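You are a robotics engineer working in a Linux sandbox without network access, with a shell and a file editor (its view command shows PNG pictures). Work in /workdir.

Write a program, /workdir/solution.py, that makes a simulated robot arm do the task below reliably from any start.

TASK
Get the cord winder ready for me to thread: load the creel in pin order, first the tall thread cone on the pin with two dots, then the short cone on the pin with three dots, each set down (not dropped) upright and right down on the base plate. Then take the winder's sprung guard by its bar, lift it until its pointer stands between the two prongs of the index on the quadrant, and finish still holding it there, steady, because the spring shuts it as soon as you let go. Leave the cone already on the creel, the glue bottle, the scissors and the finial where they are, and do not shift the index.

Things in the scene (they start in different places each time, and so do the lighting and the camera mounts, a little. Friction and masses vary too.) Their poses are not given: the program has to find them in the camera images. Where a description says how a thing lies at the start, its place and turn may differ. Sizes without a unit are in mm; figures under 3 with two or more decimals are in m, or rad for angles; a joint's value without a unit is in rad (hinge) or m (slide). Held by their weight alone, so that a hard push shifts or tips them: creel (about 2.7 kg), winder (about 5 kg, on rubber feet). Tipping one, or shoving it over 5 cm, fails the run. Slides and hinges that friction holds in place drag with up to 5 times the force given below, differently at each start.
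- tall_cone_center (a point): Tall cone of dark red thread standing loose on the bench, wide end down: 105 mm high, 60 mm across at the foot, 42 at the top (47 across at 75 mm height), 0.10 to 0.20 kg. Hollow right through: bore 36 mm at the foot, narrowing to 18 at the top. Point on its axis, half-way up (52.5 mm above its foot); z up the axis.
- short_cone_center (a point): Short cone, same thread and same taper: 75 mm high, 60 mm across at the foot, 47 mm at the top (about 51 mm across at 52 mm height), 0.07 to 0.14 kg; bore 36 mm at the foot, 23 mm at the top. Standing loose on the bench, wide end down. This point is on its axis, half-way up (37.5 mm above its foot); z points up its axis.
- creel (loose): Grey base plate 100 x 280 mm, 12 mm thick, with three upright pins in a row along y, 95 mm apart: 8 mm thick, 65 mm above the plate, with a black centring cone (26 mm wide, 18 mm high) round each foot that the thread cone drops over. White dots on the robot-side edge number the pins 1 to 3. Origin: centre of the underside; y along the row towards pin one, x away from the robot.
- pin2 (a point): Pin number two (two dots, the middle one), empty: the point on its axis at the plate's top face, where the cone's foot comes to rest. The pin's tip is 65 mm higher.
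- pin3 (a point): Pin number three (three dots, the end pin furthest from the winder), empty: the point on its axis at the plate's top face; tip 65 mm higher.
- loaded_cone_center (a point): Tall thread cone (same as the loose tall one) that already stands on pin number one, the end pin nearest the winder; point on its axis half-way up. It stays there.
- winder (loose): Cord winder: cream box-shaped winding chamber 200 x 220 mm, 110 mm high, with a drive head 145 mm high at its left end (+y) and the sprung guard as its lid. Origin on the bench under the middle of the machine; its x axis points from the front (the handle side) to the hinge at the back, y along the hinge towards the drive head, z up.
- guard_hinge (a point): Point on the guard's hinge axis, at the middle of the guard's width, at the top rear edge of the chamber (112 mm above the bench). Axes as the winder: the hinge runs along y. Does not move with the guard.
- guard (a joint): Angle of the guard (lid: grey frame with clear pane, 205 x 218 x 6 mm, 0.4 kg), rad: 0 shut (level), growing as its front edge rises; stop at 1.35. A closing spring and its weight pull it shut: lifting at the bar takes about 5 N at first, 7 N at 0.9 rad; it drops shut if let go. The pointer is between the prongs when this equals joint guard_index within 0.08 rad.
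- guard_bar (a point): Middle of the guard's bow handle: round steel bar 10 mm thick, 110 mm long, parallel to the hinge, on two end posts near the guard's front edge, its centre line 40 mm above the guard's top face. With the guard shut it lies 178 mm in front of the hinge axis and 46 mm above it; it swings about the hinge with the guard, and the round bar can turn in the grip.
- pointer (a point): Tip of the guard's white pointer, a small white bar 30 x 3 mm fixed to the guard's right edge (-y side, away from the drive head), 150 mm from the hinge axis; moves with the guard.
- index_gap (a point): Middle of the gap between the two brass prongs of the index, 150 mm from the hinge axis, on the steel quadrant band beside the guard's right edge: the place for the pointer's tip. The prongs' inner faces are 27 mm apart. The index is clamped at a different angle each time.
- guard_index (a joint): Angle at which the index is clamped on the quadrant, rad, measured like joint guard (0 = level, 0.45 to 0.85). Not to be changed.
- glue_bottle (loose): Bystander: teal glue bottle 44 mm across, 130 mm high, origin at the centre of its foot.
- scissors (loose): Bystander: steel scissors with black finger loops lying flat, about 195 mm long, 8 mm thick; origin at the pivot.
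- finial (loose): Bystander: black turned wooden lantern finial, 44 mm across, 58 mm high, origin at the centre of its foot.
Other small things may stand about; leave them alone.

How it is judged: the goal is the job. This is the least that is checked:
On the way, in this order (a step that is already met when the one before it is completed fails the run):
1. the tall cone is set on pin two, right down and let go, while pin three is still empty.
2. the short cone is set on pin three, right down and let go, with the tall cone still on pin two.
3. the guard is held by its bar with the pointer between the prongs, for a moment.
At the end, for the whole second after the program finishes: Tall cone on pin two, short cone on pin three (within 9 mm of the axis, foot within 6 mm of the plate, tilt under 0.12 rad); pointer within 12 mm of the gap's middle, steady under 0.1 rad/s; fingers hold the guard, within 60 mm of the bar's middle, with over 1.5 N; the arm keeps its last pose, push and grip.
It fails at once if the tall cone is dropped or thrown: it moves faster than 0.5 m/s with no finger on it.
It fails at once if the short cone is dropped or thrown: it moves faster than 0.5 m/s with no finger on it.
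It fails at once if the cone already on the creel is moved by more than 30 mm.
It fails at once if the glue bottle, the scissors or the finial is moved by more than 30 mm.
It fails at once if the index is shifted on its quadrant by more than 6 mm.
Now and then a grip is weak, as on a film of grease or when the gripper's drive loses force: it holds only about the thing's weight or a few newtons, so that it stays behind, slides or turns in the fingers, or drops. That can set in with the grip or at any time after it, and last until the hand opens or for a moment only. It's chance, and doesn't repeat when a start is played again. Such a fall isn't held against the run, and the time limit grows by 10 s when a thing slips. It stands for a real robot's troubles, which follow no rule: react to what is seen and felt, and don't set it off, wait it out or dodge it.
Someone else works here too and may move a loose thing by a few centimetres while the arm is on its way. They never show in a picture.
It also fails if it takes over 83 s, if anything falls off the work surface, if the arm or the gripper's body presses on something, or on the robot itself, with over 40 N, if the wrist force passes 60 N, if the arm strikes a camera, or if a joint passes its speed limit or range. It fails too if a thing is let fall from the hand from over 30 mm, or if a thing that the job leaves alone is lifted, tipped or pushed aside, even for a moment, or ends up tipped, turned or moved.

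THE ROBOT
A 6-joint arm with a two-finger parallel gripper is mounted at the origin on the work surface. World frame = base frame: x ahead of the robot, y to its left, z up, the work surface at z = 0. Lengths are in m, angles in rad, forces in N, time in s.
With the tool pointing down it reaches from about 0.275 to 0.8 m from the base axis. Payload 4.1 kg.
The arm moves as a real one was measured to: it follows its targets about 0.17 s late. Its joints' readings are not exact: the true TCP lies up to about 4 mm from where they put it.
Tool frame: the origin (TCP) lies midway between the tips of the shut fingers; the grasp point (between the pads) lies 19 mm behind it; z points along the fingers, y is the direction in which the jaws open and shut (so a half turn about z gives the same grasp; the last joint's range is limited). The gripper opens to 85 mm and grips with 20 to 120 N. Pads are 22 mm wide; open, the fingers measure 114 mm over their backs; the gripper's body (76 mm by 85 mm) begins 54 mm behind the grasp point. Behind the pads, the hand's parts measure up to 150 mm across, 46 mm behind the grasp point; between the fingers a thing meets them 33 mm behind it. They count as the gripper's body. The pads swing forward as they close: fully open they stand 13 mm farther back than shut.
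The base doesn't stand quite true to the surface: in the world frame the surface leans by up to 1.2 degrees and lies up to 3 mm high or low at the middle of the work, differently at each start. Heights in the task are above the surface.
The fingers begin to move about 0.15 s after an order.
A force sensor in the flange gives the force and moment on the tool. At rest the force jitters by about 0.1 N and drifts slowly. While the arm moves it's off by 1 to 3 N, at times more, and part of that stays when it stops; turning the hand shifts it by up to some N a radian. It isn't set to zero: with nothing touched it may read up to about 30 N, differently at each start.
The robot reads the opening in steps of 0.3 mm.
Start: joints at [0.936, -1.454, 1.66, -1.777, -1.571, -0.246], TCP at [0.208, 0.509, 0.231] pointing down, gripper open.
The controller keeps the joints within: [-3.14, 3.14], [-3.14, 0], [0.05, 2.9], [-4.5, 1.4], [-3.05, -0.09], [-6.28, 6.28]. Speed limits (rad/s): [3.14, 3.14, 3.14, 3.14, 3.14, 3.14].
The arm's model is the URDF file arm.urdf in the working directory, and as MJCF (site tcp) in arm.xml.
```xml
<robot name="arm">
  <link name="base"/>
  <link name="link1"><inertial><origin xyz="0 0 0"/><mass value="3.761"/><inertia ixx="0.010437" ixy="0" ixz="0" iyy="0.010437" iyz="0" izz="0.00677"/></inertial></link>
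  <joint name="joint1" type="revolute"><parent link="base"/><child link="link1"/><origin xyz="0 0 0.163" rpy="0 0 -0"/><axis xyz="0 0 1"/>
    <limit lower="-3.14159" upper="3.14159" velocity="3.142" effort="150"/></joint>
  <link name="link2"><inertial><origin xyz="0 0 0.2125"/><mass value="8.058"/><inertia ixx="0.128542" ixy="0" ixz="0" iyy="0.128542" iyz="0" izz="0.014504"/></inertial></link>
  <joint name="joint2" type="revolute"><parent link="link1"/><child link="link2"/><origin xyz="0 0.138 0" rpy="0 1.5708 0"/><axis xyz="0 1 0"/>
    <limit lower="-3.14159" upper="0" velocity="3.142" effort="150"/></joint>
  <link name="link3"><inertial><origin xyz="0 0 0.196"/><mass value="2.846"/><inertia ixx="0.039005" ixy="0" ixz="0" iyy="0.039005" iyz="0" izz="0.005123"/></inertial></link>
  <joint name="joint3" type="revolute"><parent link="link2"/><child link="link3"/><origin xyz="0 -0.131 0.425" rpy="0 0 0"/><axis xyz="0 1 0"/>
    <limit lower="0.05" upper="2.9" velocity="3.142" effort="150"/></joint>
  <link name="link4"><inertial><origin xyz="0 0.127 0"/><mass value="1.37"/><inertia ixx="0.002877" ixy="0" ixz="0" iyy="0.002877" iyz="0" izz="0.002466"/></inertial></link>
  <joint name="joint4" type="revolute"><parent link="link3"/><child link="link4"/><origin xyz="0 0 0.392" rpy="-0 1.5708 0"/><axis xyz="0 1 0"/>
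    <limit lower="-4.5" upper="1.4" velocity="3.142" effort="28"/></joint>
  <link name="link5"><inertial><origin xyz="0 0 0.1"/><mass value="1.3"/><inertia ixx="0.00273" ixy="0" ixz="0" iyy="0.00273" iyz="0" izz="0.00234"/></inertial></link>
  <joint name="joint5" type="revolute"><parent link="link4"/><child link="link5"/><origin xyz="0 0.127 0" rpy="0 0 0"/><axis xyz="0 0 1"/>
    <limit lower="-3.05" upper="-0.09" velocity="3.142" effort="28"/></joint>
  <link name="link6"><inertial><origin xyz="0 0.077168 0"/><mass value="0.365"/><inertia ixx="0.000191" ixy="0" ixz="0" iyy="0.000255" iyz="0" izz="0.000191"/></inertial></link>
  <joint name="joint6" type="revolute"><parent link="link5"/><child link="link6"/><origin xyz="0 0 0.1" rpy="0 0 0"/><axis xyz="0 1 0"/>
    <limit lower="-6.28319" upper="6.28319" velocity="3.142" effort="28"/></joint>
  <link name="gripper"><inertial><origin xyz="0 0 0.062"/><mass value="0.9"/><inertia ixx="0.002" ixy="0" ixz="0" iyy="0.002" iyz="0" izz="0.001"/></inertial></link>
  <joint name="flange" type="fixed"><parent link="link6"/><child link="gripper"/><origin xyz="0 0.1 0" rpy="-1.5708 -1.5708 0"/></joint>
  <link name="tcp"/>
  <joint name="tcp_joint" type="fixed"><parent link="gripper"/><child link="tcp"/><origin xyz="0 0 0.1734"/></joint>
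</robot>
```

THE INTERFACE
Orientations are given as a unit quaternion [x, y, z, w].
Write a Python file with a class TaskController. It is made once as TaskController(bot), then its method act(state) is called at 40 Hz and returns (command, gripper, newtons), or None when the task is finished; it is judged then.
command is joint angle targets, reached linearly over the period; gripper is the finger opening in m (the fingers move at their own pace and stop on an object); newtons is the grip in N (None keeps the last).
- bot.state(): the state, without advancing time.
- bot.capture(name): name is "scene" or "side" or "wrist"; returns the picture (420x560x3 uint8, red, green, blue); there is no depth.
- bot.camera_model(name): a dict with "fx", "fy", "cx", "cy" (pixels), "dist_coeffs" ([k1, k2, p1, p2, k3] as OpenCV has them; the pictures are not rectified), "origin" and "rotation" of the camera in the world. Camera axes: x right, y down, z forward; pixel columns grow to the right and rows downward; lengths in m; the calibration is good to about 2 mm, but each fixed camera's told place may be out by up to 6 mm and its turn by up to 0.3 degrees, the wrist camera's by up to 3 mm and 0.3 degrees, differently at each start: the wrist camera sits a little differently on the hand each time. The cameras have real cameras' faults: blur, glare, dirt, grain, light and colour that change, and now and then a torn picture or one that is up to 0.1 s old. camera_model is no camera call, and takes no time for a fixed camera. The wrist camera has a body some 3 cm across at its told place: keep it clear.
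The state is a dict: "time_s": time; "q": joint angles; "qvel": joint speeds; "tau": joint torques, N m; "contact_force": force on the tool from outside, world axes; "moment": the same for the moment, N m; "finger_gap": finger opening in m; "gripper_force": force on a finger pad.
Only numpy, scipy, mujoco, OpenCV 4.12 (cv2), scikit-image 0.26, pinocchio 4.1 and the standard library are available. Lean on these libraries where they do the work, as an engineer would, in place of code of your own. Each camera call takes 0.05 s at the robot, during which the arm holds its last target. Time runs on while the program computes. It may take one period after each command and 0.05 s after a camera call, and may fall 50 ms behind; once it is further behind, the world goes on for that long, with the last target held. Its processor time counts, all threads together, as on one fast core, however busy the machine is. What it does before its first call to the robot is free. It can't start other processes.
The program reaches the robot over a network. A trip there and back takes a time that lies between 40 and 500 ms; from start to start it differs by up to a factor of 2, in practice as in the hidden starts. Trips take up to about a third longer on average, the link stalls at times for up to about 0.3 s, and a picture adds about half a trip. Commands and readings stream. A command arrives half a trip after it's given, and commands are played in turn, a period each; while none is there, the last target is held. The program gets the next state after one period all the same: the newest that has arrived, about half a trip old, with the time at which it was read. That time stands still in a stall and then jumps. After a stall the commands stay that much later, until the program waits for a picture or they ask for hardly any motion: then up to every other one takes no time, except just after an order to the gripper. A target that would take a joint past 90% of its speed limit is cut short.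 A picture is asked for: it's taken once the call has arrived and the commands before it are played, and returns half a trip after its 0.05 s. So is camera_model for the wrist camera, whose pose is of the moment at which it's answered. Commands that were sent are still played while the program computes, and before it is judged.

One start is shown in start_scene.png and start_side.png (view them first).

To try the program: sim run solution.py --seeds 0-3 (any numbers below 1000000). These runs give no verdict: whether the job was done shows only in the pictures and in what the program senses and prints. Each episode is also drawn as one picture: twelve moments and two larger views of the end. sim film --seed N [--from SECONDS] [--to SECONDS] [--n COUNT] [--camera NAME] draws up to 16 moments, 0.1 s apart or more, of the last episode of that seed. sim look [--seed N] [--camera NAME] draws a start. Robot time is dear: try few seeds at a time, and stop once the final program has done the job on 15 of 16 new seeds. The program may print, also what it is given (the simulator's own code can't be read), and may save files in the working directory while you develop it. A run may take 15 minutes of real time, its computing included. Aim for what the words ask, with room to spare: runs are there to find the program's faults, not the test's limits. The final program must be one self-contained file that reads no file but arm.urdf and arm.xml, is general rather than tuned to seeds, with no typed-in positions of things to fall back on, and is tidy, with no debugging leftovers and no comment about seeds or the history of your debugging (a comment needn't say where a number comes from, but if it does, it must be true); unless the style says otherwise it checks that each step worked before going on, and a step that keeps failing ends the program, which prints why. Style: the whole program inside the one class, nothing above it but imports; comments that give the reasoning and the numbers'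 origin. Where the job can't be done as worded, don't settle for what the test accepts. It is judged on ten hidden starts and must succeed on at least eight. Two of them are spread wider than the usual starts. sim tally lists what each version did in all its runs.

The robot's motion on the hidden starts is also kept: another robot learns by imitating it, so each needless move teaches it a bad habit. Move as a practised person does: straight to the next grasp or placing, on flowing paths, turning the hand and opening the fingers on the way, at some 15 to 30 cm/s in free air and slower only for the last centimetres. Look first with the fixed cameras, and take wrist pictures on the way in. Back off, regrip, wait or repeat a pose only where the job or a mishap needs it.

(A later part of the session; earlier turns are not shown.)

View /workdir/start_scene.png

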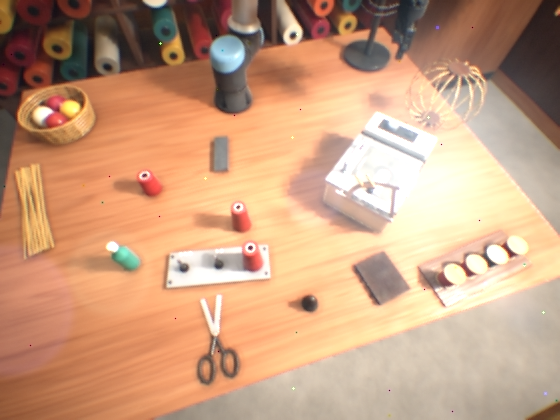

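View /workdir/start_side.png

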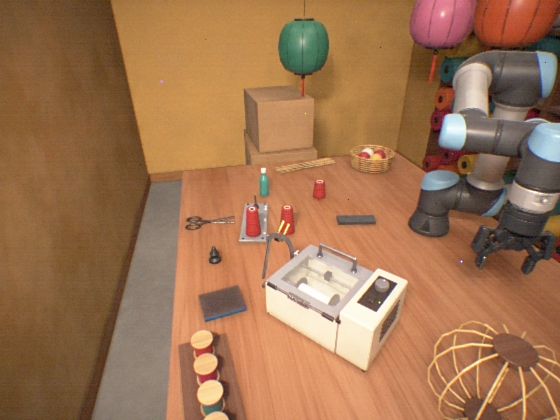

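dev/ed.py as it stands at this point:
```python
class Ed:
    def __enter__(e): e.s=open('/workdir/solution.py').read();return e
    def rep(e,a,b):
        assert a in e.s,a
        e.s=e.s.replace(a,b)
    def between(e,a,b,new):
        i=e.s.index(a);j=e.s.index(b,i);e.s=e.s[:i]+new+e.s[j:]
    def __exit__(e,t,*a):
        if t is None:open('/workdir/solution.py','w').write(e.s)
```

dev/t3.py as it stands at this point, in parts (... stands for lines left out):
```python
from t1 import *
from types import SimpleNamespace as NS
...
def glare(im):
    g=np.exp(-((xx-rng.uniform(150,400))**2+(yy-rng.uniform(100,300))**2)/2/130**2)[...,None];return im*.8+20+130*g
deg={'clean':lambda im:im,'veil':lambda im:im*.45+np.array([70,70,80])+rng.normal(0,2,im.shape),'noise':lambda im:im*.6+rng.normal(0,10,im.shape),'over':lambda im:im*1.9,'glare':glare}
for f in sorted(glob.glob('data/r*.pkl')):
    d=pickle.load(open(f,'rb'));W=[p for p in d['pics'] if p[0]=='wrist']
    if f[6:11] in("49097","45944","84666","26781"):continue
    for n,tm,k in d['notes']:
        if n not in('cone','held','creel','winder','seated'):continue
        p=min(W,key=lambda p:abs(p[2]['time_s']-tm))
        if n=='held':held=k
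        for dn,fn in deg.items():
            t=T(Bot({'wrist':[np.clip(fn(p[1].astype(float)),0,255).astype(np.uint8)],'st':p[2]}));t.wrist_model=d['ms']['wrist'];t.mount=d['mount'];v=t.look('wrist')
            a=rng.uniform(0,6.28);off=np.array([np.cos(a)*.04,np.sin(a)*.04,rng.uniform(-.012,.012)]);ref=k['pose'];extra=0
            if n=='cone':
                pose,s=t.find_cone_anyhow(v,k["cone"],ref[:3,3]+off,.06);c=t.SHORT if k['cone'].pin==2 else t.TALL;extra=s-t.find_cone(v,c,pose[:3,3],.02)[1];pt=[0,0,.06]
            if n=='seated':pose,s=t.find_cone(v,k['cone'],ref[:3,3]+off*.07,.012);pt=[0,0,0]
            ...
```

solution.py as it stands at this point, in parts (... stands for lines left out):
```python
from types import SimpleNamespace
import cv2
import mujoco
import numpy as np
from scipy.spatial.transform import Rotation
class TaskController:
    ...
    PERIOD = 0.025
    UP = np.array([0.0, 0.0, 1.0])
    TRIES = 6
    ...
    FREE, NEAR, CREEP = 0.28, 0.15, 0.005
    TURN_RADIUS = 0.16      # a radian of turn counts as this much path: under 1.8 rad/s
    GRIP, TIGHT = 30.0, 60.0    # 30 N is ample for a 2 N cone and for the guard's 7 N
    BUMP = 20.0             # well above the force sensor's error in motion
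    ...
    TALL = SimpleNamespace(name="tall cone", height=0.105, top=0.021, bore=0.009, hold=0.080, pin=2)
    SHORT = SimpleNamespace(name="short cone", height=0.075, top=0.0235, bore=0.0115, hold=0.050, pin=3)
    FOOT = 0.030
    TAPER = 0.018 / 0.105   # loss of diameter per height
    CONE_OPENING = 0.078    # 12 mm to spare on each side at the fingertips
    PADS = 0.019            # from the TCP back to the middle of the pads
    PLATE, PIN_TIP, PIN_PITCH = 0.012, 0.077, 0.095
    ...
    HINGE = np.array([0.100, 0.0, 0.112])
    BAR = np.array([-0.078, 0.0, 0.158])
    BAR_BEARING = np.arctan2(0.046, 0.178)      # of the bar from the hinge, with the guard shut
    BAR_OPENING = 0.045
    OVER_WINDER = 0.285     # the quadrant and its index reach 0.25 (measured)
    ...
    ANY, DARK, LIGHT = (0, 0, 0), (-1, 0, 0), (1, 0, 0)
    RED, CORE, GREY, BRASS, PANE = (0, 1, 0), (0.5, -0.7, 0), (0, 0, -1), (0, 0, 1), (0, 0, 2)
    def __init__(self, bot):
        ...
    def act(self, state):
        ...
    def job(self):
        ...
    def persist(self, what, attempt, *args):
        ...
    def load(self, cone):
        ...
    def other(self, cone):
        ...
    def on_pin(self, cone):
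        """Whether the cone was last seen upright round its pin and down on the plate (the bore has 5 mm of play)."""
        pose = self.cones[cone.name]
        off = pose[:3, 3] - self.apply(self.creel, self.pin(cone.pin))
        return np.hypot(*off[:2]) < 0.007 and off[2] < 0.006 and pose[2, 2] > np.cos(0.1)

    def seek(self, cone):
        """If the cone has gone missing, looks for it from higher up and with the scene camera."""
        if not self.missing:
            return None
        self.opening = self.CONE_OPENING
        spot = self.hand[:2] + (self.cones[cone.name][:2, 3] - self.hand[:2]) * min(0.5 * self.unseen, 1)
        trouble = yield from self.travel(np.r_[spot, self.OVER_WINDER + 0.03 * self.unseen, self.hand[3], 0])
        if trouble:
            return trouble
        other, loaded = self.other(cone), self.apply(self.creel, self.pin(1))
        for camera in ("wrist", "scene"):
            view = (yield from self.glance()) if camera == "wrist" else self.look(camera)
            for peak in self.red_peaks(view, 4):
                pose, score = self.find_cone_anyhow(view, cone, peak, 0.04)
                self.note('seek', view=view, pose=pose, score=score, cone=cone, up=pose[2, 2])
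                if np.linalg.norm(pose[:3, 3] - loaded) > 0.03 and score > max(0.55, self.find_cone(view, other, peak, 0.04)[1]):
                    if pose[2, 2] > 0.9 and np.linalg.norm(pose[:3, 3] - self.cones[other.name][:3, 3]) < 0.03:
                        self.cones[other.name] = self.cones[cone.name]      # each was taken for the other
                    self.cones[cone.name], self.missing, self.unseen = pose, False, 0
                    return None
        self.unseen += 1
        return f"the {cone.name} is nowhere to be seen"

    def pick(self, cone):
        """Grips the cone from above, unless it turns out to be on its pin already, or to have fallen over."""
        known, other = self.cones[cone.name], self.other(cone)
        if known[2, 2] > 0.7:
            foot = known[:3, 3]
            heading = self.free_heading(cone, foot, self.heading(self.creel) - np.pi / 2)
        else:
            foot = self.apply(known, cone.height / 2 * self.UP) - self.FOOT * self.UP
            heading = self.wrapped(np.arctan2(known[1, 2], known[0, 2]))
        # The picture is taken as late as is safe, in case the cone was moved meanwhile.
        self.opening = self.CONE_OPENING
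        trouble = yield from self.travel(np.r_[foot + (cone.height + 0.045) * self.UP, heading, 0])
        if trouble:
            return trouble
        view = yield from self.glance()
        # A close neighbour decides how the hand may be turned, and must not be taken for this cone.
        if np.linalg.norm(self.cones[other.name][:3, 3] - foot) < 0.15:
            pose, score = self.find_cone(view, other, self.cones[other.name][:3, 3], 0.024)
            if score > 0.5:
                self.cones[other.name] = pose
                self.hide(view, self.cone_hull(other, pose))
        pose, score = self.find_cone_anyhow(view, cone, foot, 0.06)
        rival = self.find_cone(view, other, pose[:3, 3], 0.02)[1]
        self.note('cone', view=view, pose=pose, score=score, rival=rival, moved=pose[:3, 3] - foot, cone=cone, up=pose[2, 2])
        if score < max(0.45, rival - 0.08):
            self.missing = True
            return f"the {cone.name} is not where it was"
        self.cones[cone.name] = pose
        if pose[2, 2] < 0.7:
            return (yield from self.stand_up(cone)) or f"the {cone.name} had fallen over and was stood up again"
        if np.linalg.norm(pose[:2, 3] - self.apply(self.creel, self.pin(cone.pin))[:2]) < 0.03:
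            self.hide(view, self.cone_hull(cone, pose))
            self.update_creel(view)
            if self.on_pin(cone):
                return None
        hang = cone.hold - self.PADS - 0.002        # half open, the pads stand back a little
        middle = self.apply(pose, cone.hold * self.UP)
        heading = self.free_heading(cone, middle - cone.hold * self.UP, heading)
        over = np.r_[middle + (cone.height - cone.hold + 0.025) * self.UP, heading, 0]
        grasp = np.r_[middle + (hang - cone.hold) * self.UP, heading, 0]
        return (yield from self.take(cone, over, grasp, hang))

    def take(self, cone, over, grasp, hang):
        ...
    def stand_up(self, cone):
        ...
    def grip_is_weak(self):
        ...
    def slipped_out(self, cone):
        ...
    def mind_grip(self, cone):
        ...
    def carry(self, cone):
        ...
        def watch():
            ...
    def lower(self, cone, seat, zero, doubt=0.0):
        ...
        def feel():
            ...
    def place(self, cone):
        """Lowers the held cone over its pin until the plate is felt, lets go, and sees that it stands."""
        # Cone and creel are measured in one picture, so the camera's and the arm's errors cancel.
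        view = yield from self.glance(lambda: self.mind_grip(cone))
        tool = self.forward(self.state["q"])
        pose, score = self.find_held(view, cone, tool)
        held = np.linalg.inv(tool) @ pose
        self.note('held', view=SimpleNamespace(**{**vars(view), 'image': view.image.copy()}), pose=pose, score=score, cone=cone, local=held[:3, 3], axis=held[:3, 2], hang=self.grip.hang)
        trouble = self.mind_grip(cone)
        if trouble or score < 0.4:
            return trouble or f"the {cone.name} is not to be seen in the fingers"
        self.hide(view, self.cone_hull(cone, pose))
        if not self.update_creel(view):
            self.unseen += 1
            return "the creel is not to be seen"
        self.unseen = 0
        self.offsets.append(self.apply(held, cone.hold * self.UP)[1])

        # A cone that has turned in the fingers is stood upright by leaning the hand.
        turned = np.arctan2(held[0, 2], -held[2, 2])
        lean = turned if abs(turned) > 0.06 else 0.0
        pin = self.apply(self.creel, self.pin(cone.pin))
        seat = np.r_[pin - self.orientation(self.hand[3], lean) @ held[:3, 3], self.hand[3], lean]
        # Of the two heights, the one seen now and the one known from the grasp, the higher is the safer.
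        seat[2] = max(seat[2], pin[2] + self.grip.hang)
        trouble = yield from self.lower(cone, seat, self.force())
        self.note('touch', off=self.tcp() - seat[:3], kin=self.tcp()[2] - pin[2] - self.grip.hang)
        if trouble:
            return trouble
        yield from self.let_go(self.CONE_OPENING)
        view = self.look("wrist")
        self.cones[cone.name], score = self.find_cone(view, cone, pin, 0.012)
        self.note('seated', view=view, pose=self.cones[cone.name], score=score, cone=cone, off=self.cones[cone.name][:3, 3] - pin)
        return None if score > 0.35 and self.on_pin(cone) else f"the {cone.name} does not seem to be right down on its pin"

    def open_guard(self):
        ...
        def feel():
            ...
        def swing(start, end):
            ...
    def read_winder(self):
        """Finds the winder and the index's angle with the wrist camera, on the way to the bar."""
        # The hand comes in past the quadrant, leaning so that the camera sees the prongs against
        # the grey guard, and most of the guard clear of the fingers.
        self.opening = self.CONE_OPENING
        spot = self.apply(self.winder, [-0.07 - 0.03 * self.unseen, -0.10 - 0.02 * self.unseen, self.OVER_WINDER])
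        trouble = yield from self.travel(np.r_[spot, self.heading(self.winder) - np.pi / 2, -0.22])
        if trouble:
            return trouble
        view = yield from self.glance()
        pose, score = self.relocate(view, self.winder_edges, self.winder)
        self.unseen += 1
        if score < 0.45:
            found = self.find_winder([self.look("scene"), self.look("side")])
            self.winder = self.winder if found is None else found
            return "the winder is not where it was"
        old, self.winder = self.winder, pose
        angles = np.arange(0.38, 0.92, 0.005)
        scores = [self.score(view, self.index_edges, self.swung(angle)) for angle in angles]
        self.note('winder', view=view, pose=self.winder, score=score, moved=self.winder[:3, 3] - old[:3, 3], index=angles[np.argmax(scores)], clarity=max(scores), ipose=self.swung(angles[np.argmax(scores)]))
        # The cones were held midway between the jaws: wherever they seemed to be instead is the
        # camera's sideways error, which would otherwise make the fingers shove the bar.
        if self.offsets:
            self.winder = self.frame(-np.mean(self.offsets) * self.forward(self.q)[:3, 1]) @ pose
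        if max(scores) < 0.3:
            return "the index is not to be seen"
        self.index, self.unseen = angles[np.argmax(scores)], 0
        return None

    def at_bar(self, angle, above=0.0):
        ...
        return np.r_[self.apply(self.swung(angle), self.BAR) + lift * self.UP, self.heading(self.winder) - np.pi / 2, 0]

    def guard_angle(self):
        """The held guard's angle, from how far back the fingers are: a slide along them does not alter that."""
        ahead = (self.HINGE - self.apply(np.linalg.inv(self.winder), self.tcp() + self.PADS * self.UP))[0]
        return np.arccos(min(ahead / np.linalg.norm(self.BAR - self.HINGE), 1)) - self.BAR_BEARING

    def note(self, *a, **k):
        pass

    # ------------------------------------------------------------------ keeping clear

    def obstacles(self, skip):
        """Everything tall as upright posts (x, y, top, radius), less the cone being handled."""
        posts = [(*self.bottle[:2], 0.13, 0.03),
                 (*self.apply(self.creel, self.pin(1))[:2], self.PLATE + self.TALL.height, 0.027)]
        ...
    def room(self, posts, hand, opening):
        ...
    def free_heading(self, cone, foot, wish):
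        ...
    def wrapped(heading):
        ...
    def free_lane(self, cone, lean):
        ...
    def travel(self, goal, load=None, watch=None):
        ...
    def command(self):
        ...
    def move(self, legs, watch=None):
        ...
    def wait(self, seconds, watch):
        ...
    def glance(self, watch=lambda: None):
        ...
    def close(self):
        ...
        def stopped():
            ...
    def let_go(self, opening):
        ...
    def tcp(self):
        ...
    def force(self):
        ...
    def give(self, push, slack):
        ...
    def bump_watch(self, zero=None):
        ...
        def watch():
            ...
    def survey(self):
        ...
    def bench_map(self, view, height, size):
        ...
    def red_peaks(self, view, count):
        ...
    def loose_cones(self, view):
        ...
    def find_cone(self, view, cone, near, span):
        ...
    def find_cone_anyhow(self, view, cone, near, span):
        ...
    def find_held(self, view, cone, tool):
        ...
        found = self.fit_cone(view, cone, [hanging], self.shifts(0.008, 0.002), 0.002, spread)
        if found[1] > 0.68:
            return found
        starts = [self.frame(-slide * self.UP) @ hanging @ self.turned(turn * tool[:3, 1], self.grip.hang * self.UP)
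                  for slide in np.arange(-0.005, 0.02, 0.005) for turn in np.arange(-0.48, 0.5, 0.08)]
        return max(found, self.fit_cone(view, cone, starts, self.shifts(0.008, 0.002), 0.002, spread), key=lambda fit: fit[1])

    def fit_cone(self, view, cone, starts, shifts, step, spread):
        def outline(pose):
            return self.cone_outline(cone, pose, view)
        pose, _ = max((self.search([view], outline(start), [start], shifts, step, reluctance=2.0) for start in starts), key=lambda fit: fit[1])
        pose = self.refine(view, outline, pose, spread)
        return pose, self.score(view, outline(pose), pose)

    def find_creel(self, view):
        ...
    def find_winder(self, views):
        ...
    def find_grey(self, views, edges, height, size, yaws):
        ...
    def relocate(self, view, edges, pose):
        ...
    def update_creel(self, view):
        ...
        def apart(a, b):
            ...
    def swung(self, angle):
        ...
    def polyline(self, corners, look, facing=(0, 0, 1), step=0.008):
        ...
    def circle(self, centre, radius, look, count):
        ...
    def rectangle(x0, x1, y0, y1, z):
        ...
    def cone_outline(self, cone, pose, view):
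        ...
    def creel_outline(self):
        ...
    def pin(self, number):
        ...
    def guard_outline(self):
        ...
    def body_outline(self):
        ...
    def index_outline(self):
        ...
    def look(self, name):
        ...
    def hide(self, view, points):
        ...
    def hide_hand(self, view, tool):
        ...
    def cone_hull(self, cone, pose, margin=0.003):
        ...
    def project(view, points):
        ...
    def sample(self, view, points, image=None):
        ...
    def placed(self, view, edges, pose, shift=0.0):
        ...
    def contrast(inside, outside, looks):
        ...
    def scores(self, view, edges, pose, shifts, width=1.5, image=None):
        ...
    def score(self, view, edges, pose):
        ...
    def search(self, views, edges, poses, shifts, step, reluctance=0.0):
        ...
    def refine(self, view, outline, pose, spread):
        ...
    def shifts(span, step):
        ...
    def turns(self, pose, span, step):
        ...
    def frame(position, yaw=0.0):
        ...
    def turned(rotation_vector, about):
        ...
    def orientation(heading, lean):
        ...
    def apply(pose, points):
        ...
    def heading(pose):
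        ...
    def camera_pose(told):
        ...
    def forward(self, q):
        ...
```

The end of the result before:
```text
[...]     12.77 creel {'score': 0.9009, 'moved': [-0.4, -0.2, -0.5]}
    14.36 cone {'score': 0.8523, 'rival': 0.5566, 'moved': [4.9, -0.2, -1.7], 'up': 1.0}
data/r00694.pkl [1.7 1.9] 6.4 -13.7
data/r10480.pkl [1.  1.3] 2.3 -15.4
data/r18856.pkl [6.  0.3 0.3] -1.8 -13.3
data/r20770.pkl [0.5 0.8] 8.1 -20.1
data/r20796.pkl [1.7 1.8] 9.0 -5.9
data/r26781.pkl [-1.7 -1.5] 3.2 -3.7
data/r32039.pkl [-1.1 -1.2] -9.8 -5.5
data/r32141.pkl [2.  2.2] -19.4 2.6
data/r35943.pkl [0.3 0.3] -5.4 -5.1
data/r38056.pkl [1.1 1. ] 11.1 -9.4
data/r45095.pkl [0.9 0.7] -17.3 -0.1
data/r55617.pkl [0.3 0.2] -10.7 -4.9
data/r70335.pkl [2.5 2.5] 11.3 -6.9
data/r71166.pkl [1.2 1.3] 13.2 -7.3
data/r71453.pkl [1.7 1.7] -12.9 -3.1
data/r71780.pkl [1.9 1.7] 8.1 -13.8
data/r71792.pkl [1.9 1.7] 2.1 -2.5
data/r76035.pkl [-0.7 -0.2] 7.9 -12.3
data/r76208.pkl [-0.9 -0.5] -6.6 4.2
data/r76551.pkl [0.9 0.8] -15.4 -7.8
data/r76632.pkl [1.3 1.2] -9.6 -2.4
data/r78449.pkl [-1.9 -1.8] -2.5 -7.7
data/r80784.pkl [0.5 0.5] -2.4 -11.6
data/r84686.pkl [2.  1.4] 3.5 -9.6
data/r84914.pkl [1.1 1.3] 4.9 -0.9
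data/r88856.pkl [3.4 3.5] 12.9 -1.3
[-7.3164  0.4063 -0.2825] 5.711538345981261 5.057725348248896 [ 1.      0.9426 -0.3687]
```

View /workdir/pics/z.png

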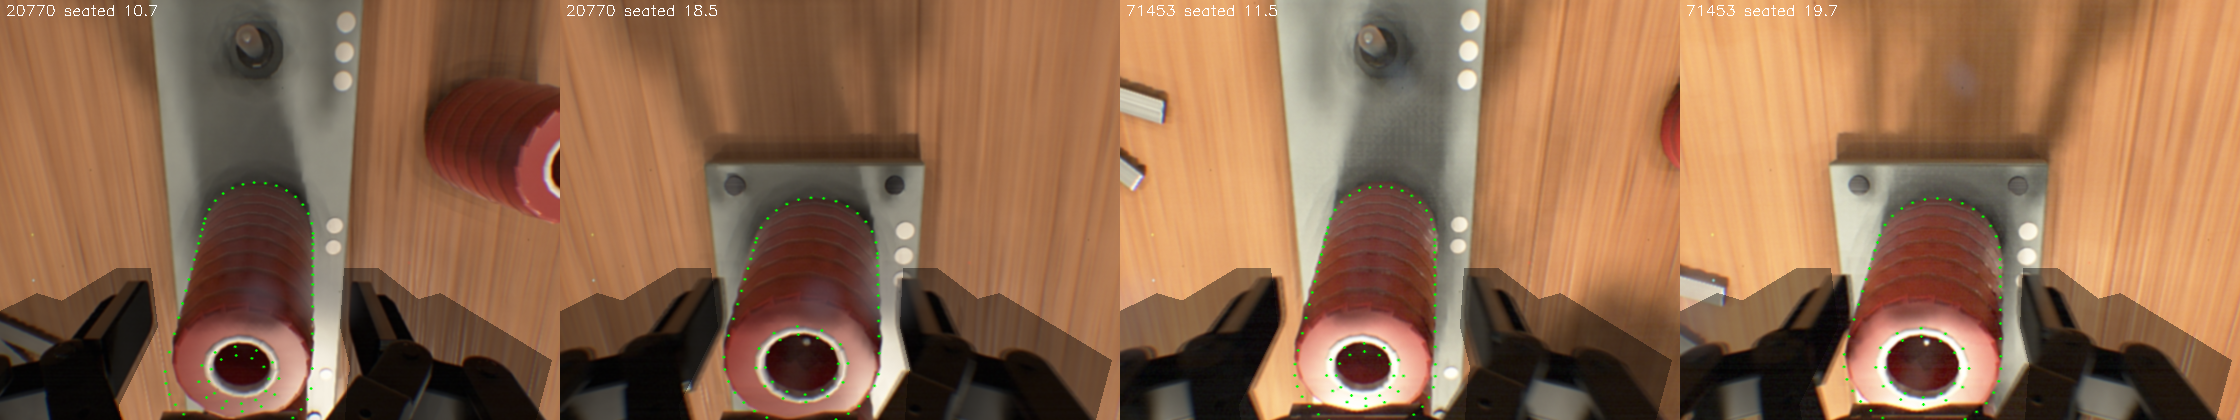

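```bash
cd /workdir; cat > dev/e13.py <<'E'
from ed import Ed
with Ed() as e:
    e.rep("self.find_cone(view, cone, pin, 0.012)","self.find_seated(view, cone, pin)")
    e.rep("    def fit_cone(",'''    def find_seated(self, view, cone, pin):
        """Pose and score of the cone just let go on its pin; this close, a millimetre is three pixels."""
        starts = [self.frame(pin + height * self.UP) for height in np.arange(-0.004, 0.015, 0.002)]
        return self.fit_cone(view, cone, starts, self.shifts(0.008, 0.002), 0.002, [0.01, 0.01, 0.005, 0.02, 0.02, 1e-4])

    def fit_cone(''')
    e.between("        # The cones were held midway","        if max(scores) < 0.3",'''        # The cones were held midway between the jaws: wherever they seemed to be instead is the
        # camera's sideways error, which would otherwise make the fingers shove the bar. The
        # 1.5 mm is what remains on average, measured from the push on closing.
        error = np.median(self.offsets or [0.0]) * self.forward(self.q)[:3, 1] + 0.0015 * pose[:3, 0]
        self.winder = self.frame(-error) @ pose
''')
E
python dev/e13.py; sed -e "s/if n not in('cone','held','creel','winder','seated')/if n not in('seated','held') or k['score']<.3/" -e "s/pose,s=t.find_cone(v,k\['cone'\],ref\[:3,3\]+off\*.07,.012)/ref=t.frame(ref[:3,3]-k['off']);pose,s=t.find_seated(v,k['cone'],ref[:3,3])/" dev/t3.py > dev/t4.py; OMP_NUM_THREADS=1 python dev/t4.py
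```

```text
('held', 'clean') 64 xy90 0.1 z90 0.2 score min 0.70 med 0.81 margin 0.00 bad []
('held', 'glare') 64 xy90 0.4 z90 2.0 score min 0.52 med 0.68 margin 0.00 bad []
('held', 'noise') 64 xy90 0.7 z90 1.7 score min 0.48 med 0.64 margin 0.00 bad []
('held', 'over') 64 xy90 0.7 z90 3.3 score min 0.42 med 0.76 margin 0.00 bad [[4.0, 4.74, 0.57]]
('held', 'veil') 64 xy90 0.4 z90 1.2 score min 0.44 med 0.63 margin 0.00 bad []
('seated', 'clean') 64 xy90 1.1 z90 4.0 score min 0.63 med 0.78 margin 0.00 bad []
('seated', 'glare') 64 xy90 1.1 z90 3.7 score min 0.39 med 0.62 margin 0.00 bad []
('seated', 'noise') 64 xy90 1.6 z90 3.3 score min 0.38 med 0.54 margin 0.00 bad [[3.8, 0.41, 0.48]]
('seated', 'over') 64 xy90 1.1 z90 4.3 score min 0.35 med 0.70 margin 0.00 bad []
('seated', 'veil') 64 xy90 1.2 z90 2.9 score min 0.37 med 0.55 margin 0.00 bad []
```

```bash
cd /workdir; cat > dev/e14.py <<'E'
from ed import Ed
import re,shutil
with Ed() as e:
    e.rep("off[2] < 0.006 and","off[2] < 0.007 and")
    e.rep('''        """Whether the cone was last seen upright round its pin and down on the plate (the bore has 5 mm of play)."""''','''        """Whether the cone was last seen upright round its pin and down on the plate.

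        The bore has 5 mm of play, and a seated cone seems up to 4 mm high (measured).
        """''')
    e.rep("score > 0.35 and self.on_pin","score > 0.3 and self.on_pin")
shutil.copy('/workdir/solution.py','/workdir/dev/solution_notes.py')
with Ed() as e:
    e.rep("    def note(self, *a, **k):\n        pass\n\n","")
    e.s=''.join(l for l in e.s.splitlines(True) if 'self.note(' not in l and '# dev' not in l)
    e.rep("        old, self.winder = self.winder, pose\n","        self.winder = pose\n")
E
python dev/e14.py; awk 'length>125{print FILENAME": "FNR": "length}' solution.py; sed -n '/def read_winder/,$p' solution.py
```

```text
solution.py: 144: 129
solution.py: 223: 128
solution.py: 236: 132
solution.py: 448: 129
solution.py: 450: 132
solution.py: 457: 132
solution.py: 475: 127
solution.py: 505: 126
solution.py: 513: 129
solution.py: 656: 129
solution.py: 678: 132
solution.py: 679: 129
solution.py: 692: 126
solution.py: 702: 143
solution.py: 738: 129
solution.py: 803: 133
solution.py: 813: 133
solution.py: 843: 130
solution.py: 867: 142
solution.py: 953: 133
    def read_winder(self):
        """Finds the winder and the index's angle with the wrist camera, on the way to the bar."""
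        # The hand comes in past the quadrant, leaning so that the camera sees the prongs against
        # the grey guard, and most of the guard clear of the fingers.
        self.opening = self.CONE_OPENING
        spot = self.apply(self.winder, [-0.07 - 0.03 * self.unseen, -0.10 - 0.02 * self.unseen, self.OVER_WINDER])
        trouble = yield from self.travel(np.r_[spot, self.heading(self.winder) - np.pi / 2, -0.22])
        if trouble:
            return trouble
        view = yield from self.glance()
        pose, score = self.relocate(view, self.winder_edges, self.winder)
        self.unseen += 1
        if score < 0.45:
            found = self.find_winder([self.look("scene"), self.look("side")])
            self.winder = self.winder if found is None else found
            return "the winder is not where it was"
        self.winder = pose
        angles = np.arange(0.38, 0.92, 0.005)
        scores = [self.score(view, self.index_edges, self.swung(angle)) for angle in angles]
        # The cones were held midway between the jaws: wherever they seemed to be instead is the
        # camera's sideways error, which would otherwise make the fingers shove the bar. The
        # 1.5 mm is what remains on average, measured from the push on closing.
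        error = np.median(self.offsets or [0.0]) * self.forward(self.q)[:3, 1] + 0.0015 * pose[:3, 0]
        self.winder = self.frame(-error) @ pose
        if max(scores) < 0.3:
            return "the index is not to be seen"
        self.index, self.unseen = angles[np.argmax(scores)], 0
        return None

    def at_bar(self, angle, above=0.0):
        """The hand's pose that holds the bar at a guard angle.

        The hand stays upright, so that the front finger comes to lie under the load like a hook.
        The bar turns in the grip and rolls down the pads by its radius, 5 mm, per radian.
        """
        lift = above + 0.005 * angle - self.PADS
        return np.r_[self.apply(self.swung(angle), self.BAR) + lift * self.UP, self.heading(self.winder) - np.pi / 2, 0]

    def guard_angle(self):
        """The held guard's angle, from how far back the fingers are: a slide along them does not alter that."""
        ahead = (self.HINGE - self.apply(np.linalg.inv(self.winder), self.tcp() + self.PADS * self.UP))[0]
        return np.arccos(min(ahead / np.linalg.norm(self.BAR - self.HINGE), 1)) - self.BAR_BEARING

    # ------------------------------------------------------------------ keeping clear

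    def obstacles(self, skip):
        """Everything tall as upright posts (x, y, top, radius), less the cone being handled."""
        posts = [(*self.bottle[:2], 0.13, 0.03),
                 (*self.apply(self.creel, self.pin(1))[:2], self.PLATE + self.TALL.height, 0.027)]
        posts += [(*self.apply(self.creel, self.pin(number))[:2], self.PIN_TIP, 0.005) for number in (2, 3)]
        for cone in (self.TALL, self.SHORT):
            if cone is not skip:
                foot = self.cones[cone.name][:3, 3]
                posts.append((*foot[:2], foot[2] + cone.height, 0.027))
        # The winder: guard, drive head with its knob, bar, and the arc of the quadrant and index.
        tops = [(x, y, 0.12 if y < 0.11 else 0.165) for x in np.linspace(-0.1, 0.095, 9) for y in np.linspace(-0.105, 0.185, 12)]
        tops += [self.BAR + [0, y, 0.005] for y in np.linspace(-0.05, 0.05, 5)]
        tops += [self.HINGE + [-0.16 * np.cos(angle), -0.125, min(0.17 * np.sin(angle), 0.14)] for angle in np.linspace(0, 1.5, 12)]
        return np.vstack([posts, np.c_[self.apply(self.winder, tops), np.full(len(tops), 0.01)]])

    def room(self, posts, hand, opening):
        """The least distance between the posts and the open hand, upright or leaning a little."""
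        local = (posts[:, :2] - hand[:2]) @ self.frame([0, 0, 0], hand[3])[:2, :2]
        # Fingers, knuckles, body and camera as boxes: middle along x, half sizes, underside above the TCP.
        boxes = [(0, 0.014, opening / 2 + 0.015, 0.0), (0, 0.02, 0.075, 0.045), (0, 0.038, 0.043, 0.07), (0.065, 0.035, 0.03, 0.12)]
        room = np.inf
        for middle, half_x, half_y, underside in boxes:
            outside = np.maximum(abs(local - [middle - hand[4] * underside, 0]) - [half_x, half_y], 0)
            above = hand[2] + underside + hand[4] * (middle + half_x) - posts[:, 2]
            room = min(room, np.maximum(np.linalg.norm(outside, axis=1) - posts[:, 3], above).min())
        return room

    def free_heading(self, cone, foot, wish):
        """The heading nearest the wish at which the open hand has 2 cm of room round a cone standing at foot."""
        posts = self.obstacles(cone)
        posts = posts[np.linalg.norm(posts[:, :2] - foot[:2], axis=1) > 0.02]      # a pin inside the cone is no obstacle
        tcp = foot + (cone.hold - self.PADS) * self.UP
        return max(wish + np.linspace(-1.6, 1.6, 33), key=lambda heading: (
            min(self.room(posts, np.r_[tcp, heading, 0], self.CONE_OPENING), 0.02) - 0.003 * abs(heading - wish)))

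    @staticmethod
    def wrapped(heading):
        """The same heading within half a turn of -0.5, the middle of those used, which keeps joint 6 well inside its range."""
        return (heading + 0.5 + np.pi) % (2 * np.pi) - np.pi - 0.5

    def free_lane(self, cone, lean):
        """A near spot on the bench, and a heading, at which the nearly level hand can stand a cone.

        The hand points across the arm's reach and a little inwards, which keeps the wrist's
        joints 9 cm or more above the bench and well within their ranges.
        """
        posts, options = self.obstacles(cone), []
        for radius in (0.36, 0.40, 0.44, 0.48):
            for bearing in np.arange(-1.0, 0.3, 0.1):
                spot = radius * np.array([np.cos(bearing), np.sin(bearing)])
                for side in (1, -1):
                    heading = self.wrapped(bearing + side * 1.9)
                    lane = spot - np.linspace(0, 0.32, 9)[:, None] * self.orientation(heading, lean)[:2, 2]
                    room = (np.linalg.norm(lane[:, None] - posts[:, :2], axis=2) - posts[:, 3]).min()
                    cost = 0.03 * np.linalg.norm(spot - self.hand[:2]) + 0.005 * abs(heading - self.hand[3])
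                    options.append((min(room, 0.13) - cost, spot, heading))
        return max(options, key=lambda option: option[0])[1:]

    def travel(self, goal, load=None, watch=None):
        """Moves to the goal by the lowest arch on which the hand, and the cone it holds, clear everything."""
        hang = self.grip.hang if load else 0.0
        path = np.linspace(self.hand, goal, 25)
        # The path bends round the base rather than cut inside the arm's reach.
        radius = np.hypot(path[:, 0], path[:, 1])
        path[:, :2] *= np.maximum(1, min(0.34, radius[0], radius[-1]) / radius)[:, None]
        posts = self.obstacles(load)
        away = np.linalg.norm(path[:, None, :2] - posts[:, :2], axis=2) - posts[:, 3]
        floor = np.where(away < 0.055, posts[:, 2] + hang + 0.028, np.where(away < 0.075, posts[:, 2] + 0.028, 0)).max(axis=1)
        floor = np.maximum(floor, path[:, 2])
        floor[0] = max(floor[0], self.hand[2] + (0.04 if hang else 0))
        # The arch is a string drawn taut over these least heights.
        for i in range(len(path)):
            for j in range(i + 2, len(path)):
                floor[i:j + 1] = np.maximum(floor[i:j + 1], np.linspace(floor[i], floor[j], j - i + 1))
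        path[:, 2] = floor
        path = np.vstack([np.r_[path[0, :2], floor[0] + (0.015 if floor[0] > self.hand[2] else 0), path[0, 3:]], path[2:], goal])
        return (yield from self.move([(pose, self.FREE) for pose in path], watch or self.bump_watch()))

    # ------------------------------------------------------------------ moving and feeling

    def command(self):
        """The order that takes the arm to self.hand, by Newton steps from the last order."""
        turn = self.orientation(*self.hand[3:])
        jacobian = np.zeros((6, 6))
        for _ in range(2):
            tool = self.forward(self.q)
            mujoco.mj_comPos(self.model, self.data)
            mujoco.mj_jacSite(self.model, self.data, jacobian[:3], jacobian[3:], self.model.site("tcp").id)
            error = np.r_[self.hand[:3] - tool[:3, 3], Rotation.from_matrix(turn @ tool[:3, :3].T).as_rotvec()]
            self.q = self.q + jacobian.T @ np.linalg.solve(jacobian @ jacobian.T + 1e-4 * np.eye(6), error)
        return self.q, self.opening, self.squeeze

    def move(self, legs, watch=None):
        """Flows through (pose, speed) legs; stops early, and returns why, if watch reports something.

        The legs are run at even speed and then averaged over 0.4 s, which rounds the corners
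        and eases the start and the stop. The path is applied in increments, so that whatever
        watch adds to self.hand on the way is kept.
        """
        poses = np.array([self.hand] + [pose for pose, _ in legs])
        change = np.diff(poses, axis=0)
        lengths = np.maximum(np.linalg.norm(change[:, :3], axis=1), self.TURN_RADIUS * abs(change[:, 3:]).max(axis=1))
        times = np.r_[0, np.cumsum(lengths / [speed for _, speed in legs] + 1e-6)]
        ticks = np.arange(0, times[-1] + self.PERIOD, self.PERIOD)
        window = np.hanning(18)[1:-1]
        steps = [np.convolve(np.diff(np.interp(ticks, times, column)), window / window.sum()) for column in poses.T]
        for step in np.transpose(steps):
            self.hand = self.hand + step
            yield self.command()
            report = watch() if watch else None
            if report:
                return report
        return None

    def wait(self, seconds, watch):
        for _ in range(round(seconds / self.PERIOD)):
            yield self.command()
            report = watch()
            if report:
                return report
        return None

    def glance(self, watch=lambda: None):
        """A wrist picture as soon as the arm has all but caught up: a picture may be 0.1 s old."""
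        yield from self.wait(1.0, lambda: watch() or np.linalg.norm(self.tcp() - self.hand[:3]) < 0.0015)
        return self.look("wrist")

    def close(self):
        """Shuts the fingers and waits until they press, or have stopped without."""
        self.opening, gaps = 0.0, [self.state["finger_gap"]]

        def stopped():
            gaps.append(self.state["finger_gap"])
            return self.state["gripper_force"] > 0.6 * self.GRIP or (len(gaps) > 30 and gaps[-15] - gaps[-1] < 0.001)
        yield from self.wait(2.0, stopped)

    def let_go(self, opening):
        """Opens the fingers and waits until they are well on their way."""
        free = min(max(self.state["finger_gap"] + 0.004, opening - 0.025), opening - 0.002)
        self.opening, self.squeeze, self.grip = opening, self.GRIP, None
        yield from self.wait(1.5, lambda: self.state["finger_gap"] > free)

    def tcp(self):
        return self.forward(self.state["q"])[:3, 3]

    def force(self):
        return np.array(self.state["contact_force"])

    def give(self, push, slack):
        """Yields to the part of a push that exceeds the slack."""
        size = np.linalg.norm(push)
        if size > slack:
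            self.hand[:3] += push / size * min((size - slack) * 0.0003, 0.01) * self.PERIOD

    def bump_watch(self, zero=None):
        """A watch that reports a push from outside, and eases the hand off it."""
        zero = self.force() if zero is None else zero
        limit = max(self.BUMP, np.linalg.norm(self.force() - zero) + 10)

        def watch():
            push = self.force() - zero
            if np.linalg.norm(push) < limit:
                return None
            self.hand[:3] = self.tcp() + 0.003 * push / np.linalg.norm(push)
            return "the hand bumped into something"
        return watch

    # ------------------------------------------------------------------ finding things

    def survey(self):
        """Finds everything, to a centimetre or two, with the fixed cameras."""
        for _ in range(self.TRIES):
            scene, side = self.look("scene"), self.look("side")
            self.winder, self.creel = self.find_winder([scene, side]), self.find_creel(scene)
            if self.winder is None or self.creel is None:
                continue
            loose = self.loose_cones(scene)[:2]
            if len(loose) == 2:
                break
        else:
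            raise RuntimeError("the fixed cameras do not show the winder, the creel and two loose cones")
        # Which cone is which: the pairing whose outlines match better.
        pairings = [{cone.name: self.find_cone(scene, cone, spot, 0.02)
                     for cone, spot in zip((self.TALL, self.SHORT), order)} for order in (loose, loose[::-1])]
        best = max(pairings, key=lambda pairing: sum(score for _, score in pairing.values()))
        self.cones = {name: pose for name, (pose, _) in best.items()}
        # The teal glue bottle, the one tall bystander, is the least red thing on the bench.
        (grid, above), (_, aside) = (self.bench_map(view, 0.05, 0.012) for view in (scene, side))
        self.bottle = grid[np.argmin(above[:, 1] + aside[:, 1])]

    def bench_map(self, view, height, size):
        """How blobs of a size differ from their surroundings, on a 5 mm grid over the arm's reach at a height.

        Comparing with the surroundings takes out glare and shade, which change slowly.
        """
        x, y = np.meshgrid(np.arange(0.1, 0.9, 0.005), np.arange(-0.7, 0.7, 0.005))
        grid = np.dstack([x, y, np.full_like(x, height)])
        values = self.sample(view, grid)
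        values[..., :3] *= values[..., 3:]
        blob, around = (cv2.blur(cv2.blur(values, (width, width)), (width, width))
                        for width in (2 * round(size / 0.004 * factor) + 1 for factor in (1, 4)))
        keep = (np.hypot(x, y) > 0.22) & (np.hypot(x, y) < 0.85)
        blob, around = blob[keep], around[keep]
        means = [part[:, :3] / np.maximum(part[:, 3:], 0.01) for part in (blob, around)]
        return grid[keep], (means[0] - means[1]) * (blob[:, 3:] > 0.7)

    def red_peaks(self, view, count):
        """Points on the bench under the reddest blobs."""
        grid, values = self.bench_map(view, 0.045, 0.012)
        redness, peaks = values[:, 1], []
        for _ in range(count):
            peak = grid[np.argmax(redness)]
< truncated lines 278-414 >
...):
        angle = np.linspace(0, 2 * np.pi, count, endpoint=False)
        out = np.c_[np.cos(angle), np.sin(angle), np.zeros(count)]
        return np.c_[centre + radius * out, np.cross(self.UP, out), np.tile(np.r_[look, self.UP], (count, 1))]

    @staticmethod
    def rectangle(x0, x1, y0, y1, z):
        return np.array([(x0, y0, z), (x1, y0, z), (x1, y1, z), (x0, y1, z), (x0, y0, z)])

    def cone_outline(self, cone, pose, view):
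        """The cone's silhouette from this view, and the white core (3 mm thick, measured) in its top."""
        eye = self.apply(np.linalg.inv(pose), view.eye)
        towards = np.arctan2(eye[1], eye[0])
        # The flank faces the camera where the cosine of its bearing from the camera exceeds this.
        limit = (self.FOOT - eye[2] * (self.FOOT - cone.top) / cone.height) / max(np.hypot(*eye[:2]), 1e-6)
        summit, parts = cone.height * self.UP, []
        # A rim is part of the silhouette where just one of its two faces, flank and end, is seen.
        for centre, radius, end_seen, sign in ((0 * summit, self.FOOT, eye[2] < 0, -1), (summit, cone.top, eye[2] > cone.height, 1)):
            rim = self.circle(centre, radius, self.RED, 32)
            rim[:, 3:6] *= sign if end_seen else -sign
            parts.append(rim[(np.cos(np.arctan2(rim[:, 1], rim[:, 0]) - towards) > limit) != end_seen])
        if abs(limit) < 1:
            for sign in (1, -1):
                bearing = towards + sign * np.arccos(limit)
                out = np.array([np.cos(bearing), np.sin(bearing), 0])
                parts.append(self.polyline([self.FOOT * out, summit + cone.top * out][::sign], self.RED))
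        if eye[2] - cone.height > 0.4 * np.linalg.norm(eye - summit):
            parts += [self.circle(summit, cone.bore + 0.0025, self.CORE, 12), self.circle(summit, cone.bore - 0.0004, self.DARK, 12)]
        edges = np.vstack(parts)
        edges[:, 9:] = eye - edges[:, :3]
        return edges

    def creel_outline(self):
        """The plate, the two free centring cones and their dots (the dots' layout is measured)."""
        top, parts = self.rectangle(-0.05, 0.05, -0.14, 0.14, self.PLATE), []
        for a, b in zip(top[:-1], top[1:]):
            # The plate meets the wood along its top edge on the far side, along its underside on the near.
            out = np.cross(b - a, self.UP)
            parts += [self.polyline([a, b], self.GREY, -out), self.polyline([a * [1, 1, 0], b * [1, 1, 0]], self.GREY, out)]
        for number in (2, 3):
            pin = self.pin(number)
            parts.append(self.circle(pin, 0.013, self.DARK, 12))
            for dot in np.arange(number) - (number - 1) / 2:
                parts.append(self.circle(pin + [-0.042, 0.013 * dot, 0], 0.0047, self.LIGHT, 6))
        return np.vstack(parts)

    def pin(self, number):
        return np.array([0.0, (2 - number) * self.PIN_PITCH, self.PLATE])

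    def guard_outline(self):
        """The shut guard: its free edges, its pane, the bar and the pointer (measured)."""
        frame = self.rectangle(-0.107, 0.095, -0.109, 0.109, 0.118)
        pane = self.rectangle(-0.061, 0.071, -0.083, 0.083, 0.118)
        bar = self.rectangle(-0.083, -0.073, -0.055, 0.055, self.BAR[2])
        pointer = self.rectangle(-0.065, -0.035, -0.1235, -0.1205, 0.114)
        # Fittings on the front wall stick out below the middle of the front edge and would draw it.
        front = self.polyline(frame[3:], self.ANY, step=0.005)
        return np.vstack([self.polyline(frame[2:4], self.ANY), front[abs(front[:, 1]) > 0.05], self.polyline(frame[:2], self.ANY),
                          self.polyline(pane, self.PANE, step=0.009), self.polyline(pane, self.ANY, step=0.011),
                          self.polyline(bar, self.ANY), self.polyline(pointer, self.LIGHT)])

    def body_outline(self):
        """The drive head's top with its black panel, the walls' edges and the quadrant (measured)."""
        floor = self.rectangle(-0.1, 0.1, -0.109, 0.193, 0.002)
        parts = [self.polyline(self.rectangle(-0.070, 0.050, 0.128, 0.178, 0.146), self.DARK, step=0.005),
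                 self.polyline(self.rectangle(-0.1, 0.1, 0.113, 0.193, 0.144)[1:], (0.7, 0, -0.7))]
        for a, b in zip(floor[:-1], floor[1:]):
            parts.append(self.polyline([a, b], self.ANY, np.cross(b - a, self.UP), step=0.016))
        parts.append(self.polyline([floor[0], floor[0] + 0.1 * self.UP], self.ANY, (0, -1, 0)))
        # The quadrant's band, inner and outer edge, ties the pose down just where the index is.
        angles = np.linspace(0.1, 1.35, 30)
        for radius, y in ((0.122, -0.120), (0.1355, -0.116)):
            arc = np.c_[-radius * np.cos(angles), np.full_like(angles, y), radius * np.sin(angles)]
            parts.append(self.polyline(self.HINGE + arc, self.ANY, (0, -1, 0)))
        return np.vstack(parts)

    def index_outline(self):
        """The two brass prongs at angle zero, as seen from above and from the right (measured)."""
        parts, half = [], np.array([0, 0.003, 0.0015])
        for side in (-0.015, 0.015):
            root, tip = self.HINGE + [-0.140, -0.1285, side], self.HINGE + [-0.169, -0.1285, side]
            for corners, step in (([root + half, tip + half], 0.003), ([tip + half, tip - half], 0.0012), ([tip - half, root - half], 0.003)):
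                parts.append(self.polyline(corners, self.BRASS, (0, -1, 1), step))
        return np.vstack(parts)

    # ------------------------------------------------------------------ matching outlines with pictures

    def look(self, name):
        """Takes a picture and returns it undistorted, as brightness, redness, warmth and validity."""
        picture = self.bot.capture(name)
        if name not in self.lenses:
            told = self.bot.camera_model(name) if name != "wrist" else self.wrist_model
            matrix = np.array([[told["fx"], 0, told["cx"]], [0, told["fy"], told["cy"]], [0, 0, 1]])
            maps = cv2.initUndistortRectifyMap(matrix, np.array(told["dist_coeffs"]), None, matrix,
                                               picture.shape[1::-1], cv2.CV_32FC1)
            self.lenses[name] = matrix, maps, self.camera_pose(told)
        matrix, maps, pose = self.lenses[name]
        if name == "wrist":
            self.state = self.bot.state()
            tool = self.forward(self.state["q"])
            pose = tool @ self.mount
        # Differences of logarithms do not change with exposure, shade or white balance. Wood
        # loses about as much from red to green as from green to blue, so its redness is nil.
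        logs = np.log(cv2.GaussianBlur(picture.astype(np.float32), (0, 0), 0.8) + 25)
        mixed = cv2.transform(logs, np.array([[0.3, 0.5, 0.2], [1, -1.7, 0.7], [1, 0, -1]]))
        image = cv2.remap(np.dstack([mixed, np.ones_like(mixed[..., 0])]), *maps, cv2.INTER_LINEAR)
        # A step counts as a plain edge once it stands well out of this picture's grain.
        plain = 0.12 + 2 * np.median(abs(mixed[::8, 3::8, 1] - mixed[::8, :-3:8, 1]))
        view = SimpleNamespace(image=image, plain=plain, near=name == "wrist", eye=pose[:3, 3], focal=matrix[0, 0],
                               projection=matrix @ np.linalg.inv(pose)[:3])
        if name == "wrist":
            self.hide_hand(view, tool)
        return view

    def hide(self, view, points):
        """Marks what lies behind a convex body as unseen."""
        pixels = np.dstack(self.project(view, points)).round().astype(np.int32)
        mask = cv2.fillConvexPoly(np.zeros(view.image.shape[:2], np.uint8), cv2.convexHull(pixels), 1)
        view.image[mask > 0, 3] = 0

    def hide_hand(self, view, tool):
        half = self.state["finger_gap"] / 2
        tip = -0.013 * (half / 0.0425) ** 2
        for side in (1, -1):
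            pad = [(half - 0.002, tip), (half + 0.011, tip), (half - 0.002, tip - 0.04), (half + 0.022, tip - 0.03)]
            links = [(half - 0.002, tip - 0.04), (half + 0.022, tip - 0.03), (half / 2 + 0.008, -0.075), (0.075, -0.07)]
            for section, width in ((pad, 0.013), (links, 0.02)):
                self.hide(view, self.apply(tool, [(x, side * y, z) for y, z in section for x in (-width, width)]))

    def cone_hull(self, cone, pose, margin=0.003):
        rims = [self.circle(height * self.UP, radius + margin, self.ANY, 12)[:, :3]
                for height, radius in ((0, self.FOOT), (cone.height, cone.top))]
        return self.apply(pose, np.vstack(rims))

    @staticmethod
    def project(view, points):
        uvw = np.asarray(points, np.float32) @ view.projection[:, :3].T.astype(np.float32)
        uvw += view.projection[:, 3].astype(np.float32)
        depth = np.maximum(uvw[..., 2], 0.01)
        return uvw[..., 0] / depth, uvw[..., 1] / depth

    def sample(self, view, points, image=None):
        return cv2.remap(view.image if image is None else image, *self.project(view, points), cv2.INTER_LINEAR)

    def placed(self, view, edges, pose, shift=0.0):
        """The outline's pieces that face the camera: places, one-pixel steps inwards, and looks."""
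        points, rotation = self.apply(pose, edges[:, :3]), pose[:3, :3]
        sight = view.eye - points - shift
        inwards = np.cross(sight, edges[:, 3:6] @ rotation.T)
        inwards *= (np.linalg.norm(sight, axis=1) / np.linalg.norm(inwards, axis=1) / view.focal)[:, None]
        seen = np.sum(sight * (edges[:, 9:] @ rotation.T), axis=1) > 0
        return points[seen], inwards[seen], edges[seen, 6:9].astype(np.float32)

    @staticmethod
    def contrast(inside, outside, looks):
        """How well the steps match the looks, and which of them could be seen."""
        step = inside[..., :3] - outside[..., :3]
        strength = np.einsum("...ij,ij->...i", step, looks)
        free = ~looks.any(axis=1)
        strength[..., free] = 0.7 * np.linalg.norm(step[..., free, :], axis=-1)
        return strength, (inside[..., 3] > 0.99) & (outside[..., 3] > 0.99)

    def scores(self, view, edges, pose, shifts, width=1.5, image=None):
        """Mean edge strength, from -1 to 1, of the outline at each shift of the pose."""
        points, inwards, looks = self.placed(view, edges, pose, shifts.mean(axis=0))
        if len(points) == 0:
            return np.zeros(len(shifts))
        inside, outside = (self.sample(view, shifts.astype(np.float32)[:, None] + np.float32(points + sign * width * inwards), image)
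                           for sign in (1, -1))
        strength, seen = self.contrast(inside, outside, looks)
        # The strength is capped so that a few bright edges cannot outvote the rest, and an
        # outline that is mostly hidden is not given the benefit of the doubt.
        return np.sum(np.tanh(strength / view.plain) * seen, axis=1) / np.maximum(seen.sum(axis=1), 0.35 * len(points))

    def score(self, view, edges, pose):
        return self.scores(view, edges, pose, np.zeros((1, 3)))[0]

    def search(self, views, edges, poses, shifts, step, reluctance=0.0):
        """The best of all poses at all shifts, in pictures blurred to suit the search's step.

        reluctance is the score that a shift costs, per metre.
        """
        total = np.tile(-reluctance * np.linalg.norm(shifts, axis=1), (len(poses), 1))
        for view in views:
            middle = self.apply(poses[0], edges[:, :3].mean(axis=0)) + shifts.mean(axis=0)
            width = max(1.5, 0.7 * step * view.focal / np.linalg.norm(view.eye - middle))
            image = cv2.blur(view.image, (2 * int(0.6 * width) + 1,) * 2) if width > 2 else view.image
            total += [self.scores(view, edges, pose, shifts, width, image) for pose in poses]
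        i, j = np.unravel_index(np.argmax(total), total.shape)
        return self.frame(shifts[j]) @ poses[i], total[i, j] / len(views)

    def refine(self, view, outline, pose, spread):
        """Pulls the outline on to the nearest edges by robust least squares.

        spread is how far the pose may be out, along and about the world's axes.
        """
        moved, prior = np.zeros(6), np.diag(1 / np.square(spread))
        for reach in (5, 3, 2, 2):
            points, inwards, looks = self.placed(view, outline(pose), pose)
            offsets = np.arange(-reach - 1, reach + 1.1, 0.25)
            profile = self.sample(view, points + offsets[:, None, None] * inwards)
            strength, seen = self.contrast(profile[8:], profile[:-8], looks)
            peak = np.argmax(strength, axis=0)
            found = offsets[4:-4][peak]
            trust = np.clip(strength.max(axis=0) / 0.12, 0, 1) * seen.all(axis=0) * (abs(found) < reach)
            per_metre = inwards / np.sum(inwards ** 2, axis=1)[:, None]
            jacobian = np.c_[per_metre, np.cross(points - pose[:3, 3], per_metre)]
            change = np.zeros(6)
            for scale in (reach, 1.0, 0.7):
                weighted = jacobian.T * trust / (1 + ((found - jacobian @ change) / scale) ** 2)
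                change = np.linalg.solve(weighted @ jacobian + prior, weighted @ found - prior @ moved)
            moved += change
            pose = pose.copy()
            pose[:3, 3] += change[:3]
            pose[:3, :3] = Rotation.from_rotvec(change[3:]).as_matrix() @ pose[:3, :3]
        return pose

    @staticmethod
    def shifts(span, step):
        """Level shifts on a grid within a disc."""
        x, y = np.meshgrid(*[np.arange(-span, span + step / 2, step)] * 2)
        return np.dstack([x, y, np.zeros_like(x)])[np.hypot(x, y) < 1.15 * span]

    def turns(self, pose, span, step):
        return [pose @ self.frame([0, 0, 0], yaw) for yaw in np.arange(-span, span + step / 2, step)]

    # ------------------------------------------------------------------ geometry

    @staticmethod
    def frame(position, yaw=0.0):
        pose = np.eye(4)
        pose[:2, :2] = [[np.cos(yaw), -np.sin(yaw)], [np.sin(yaw), np.cos(yaw)]]
        pose[:3, 3] = position
        return pose

    @staticmethod
    def turned(rotation_vector, about):
        pose = np.eye(4)
        pose[:3, :3] = Rotation.from_rotvec(rotation_vector).as_matrix()
        pose[:3, 3] = about - pose[:3, :3] @ about
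        return pose

    @staticmethod
    def orientation(heading, lean):
        return Rotation.from_euler("ZXY", [heading, np.pi, lean]).as_matrix()

    @staticmethod
    def apply(pose, points):
        return np.asarray(points) @ pose[:3, :3].T + pose[:3, 3]

    @staticmethod
    def heading(pose):
        return np.arctan2(pose[1, 0], pose[0, 0])

    @staticmethod
    def camera_pose(told):
        pose = np.eye(4)
        pose[:3, :3], pose[:3, 3] = Rotation.from_quat(told["rotation"]).as_matrix(), told["origin"]
        return pose

    def forward(self, q):
        self.data.qpos[:] = q
        mujoco.mj_kinematics(self.model, self.data)
        pose = np.eye(4)
        pose[:3, :3], pose[:3, 3] = self.data.site("tcp").xmat.reshape(3, 3), self.data.site("tcp").xpos
        return pose
```

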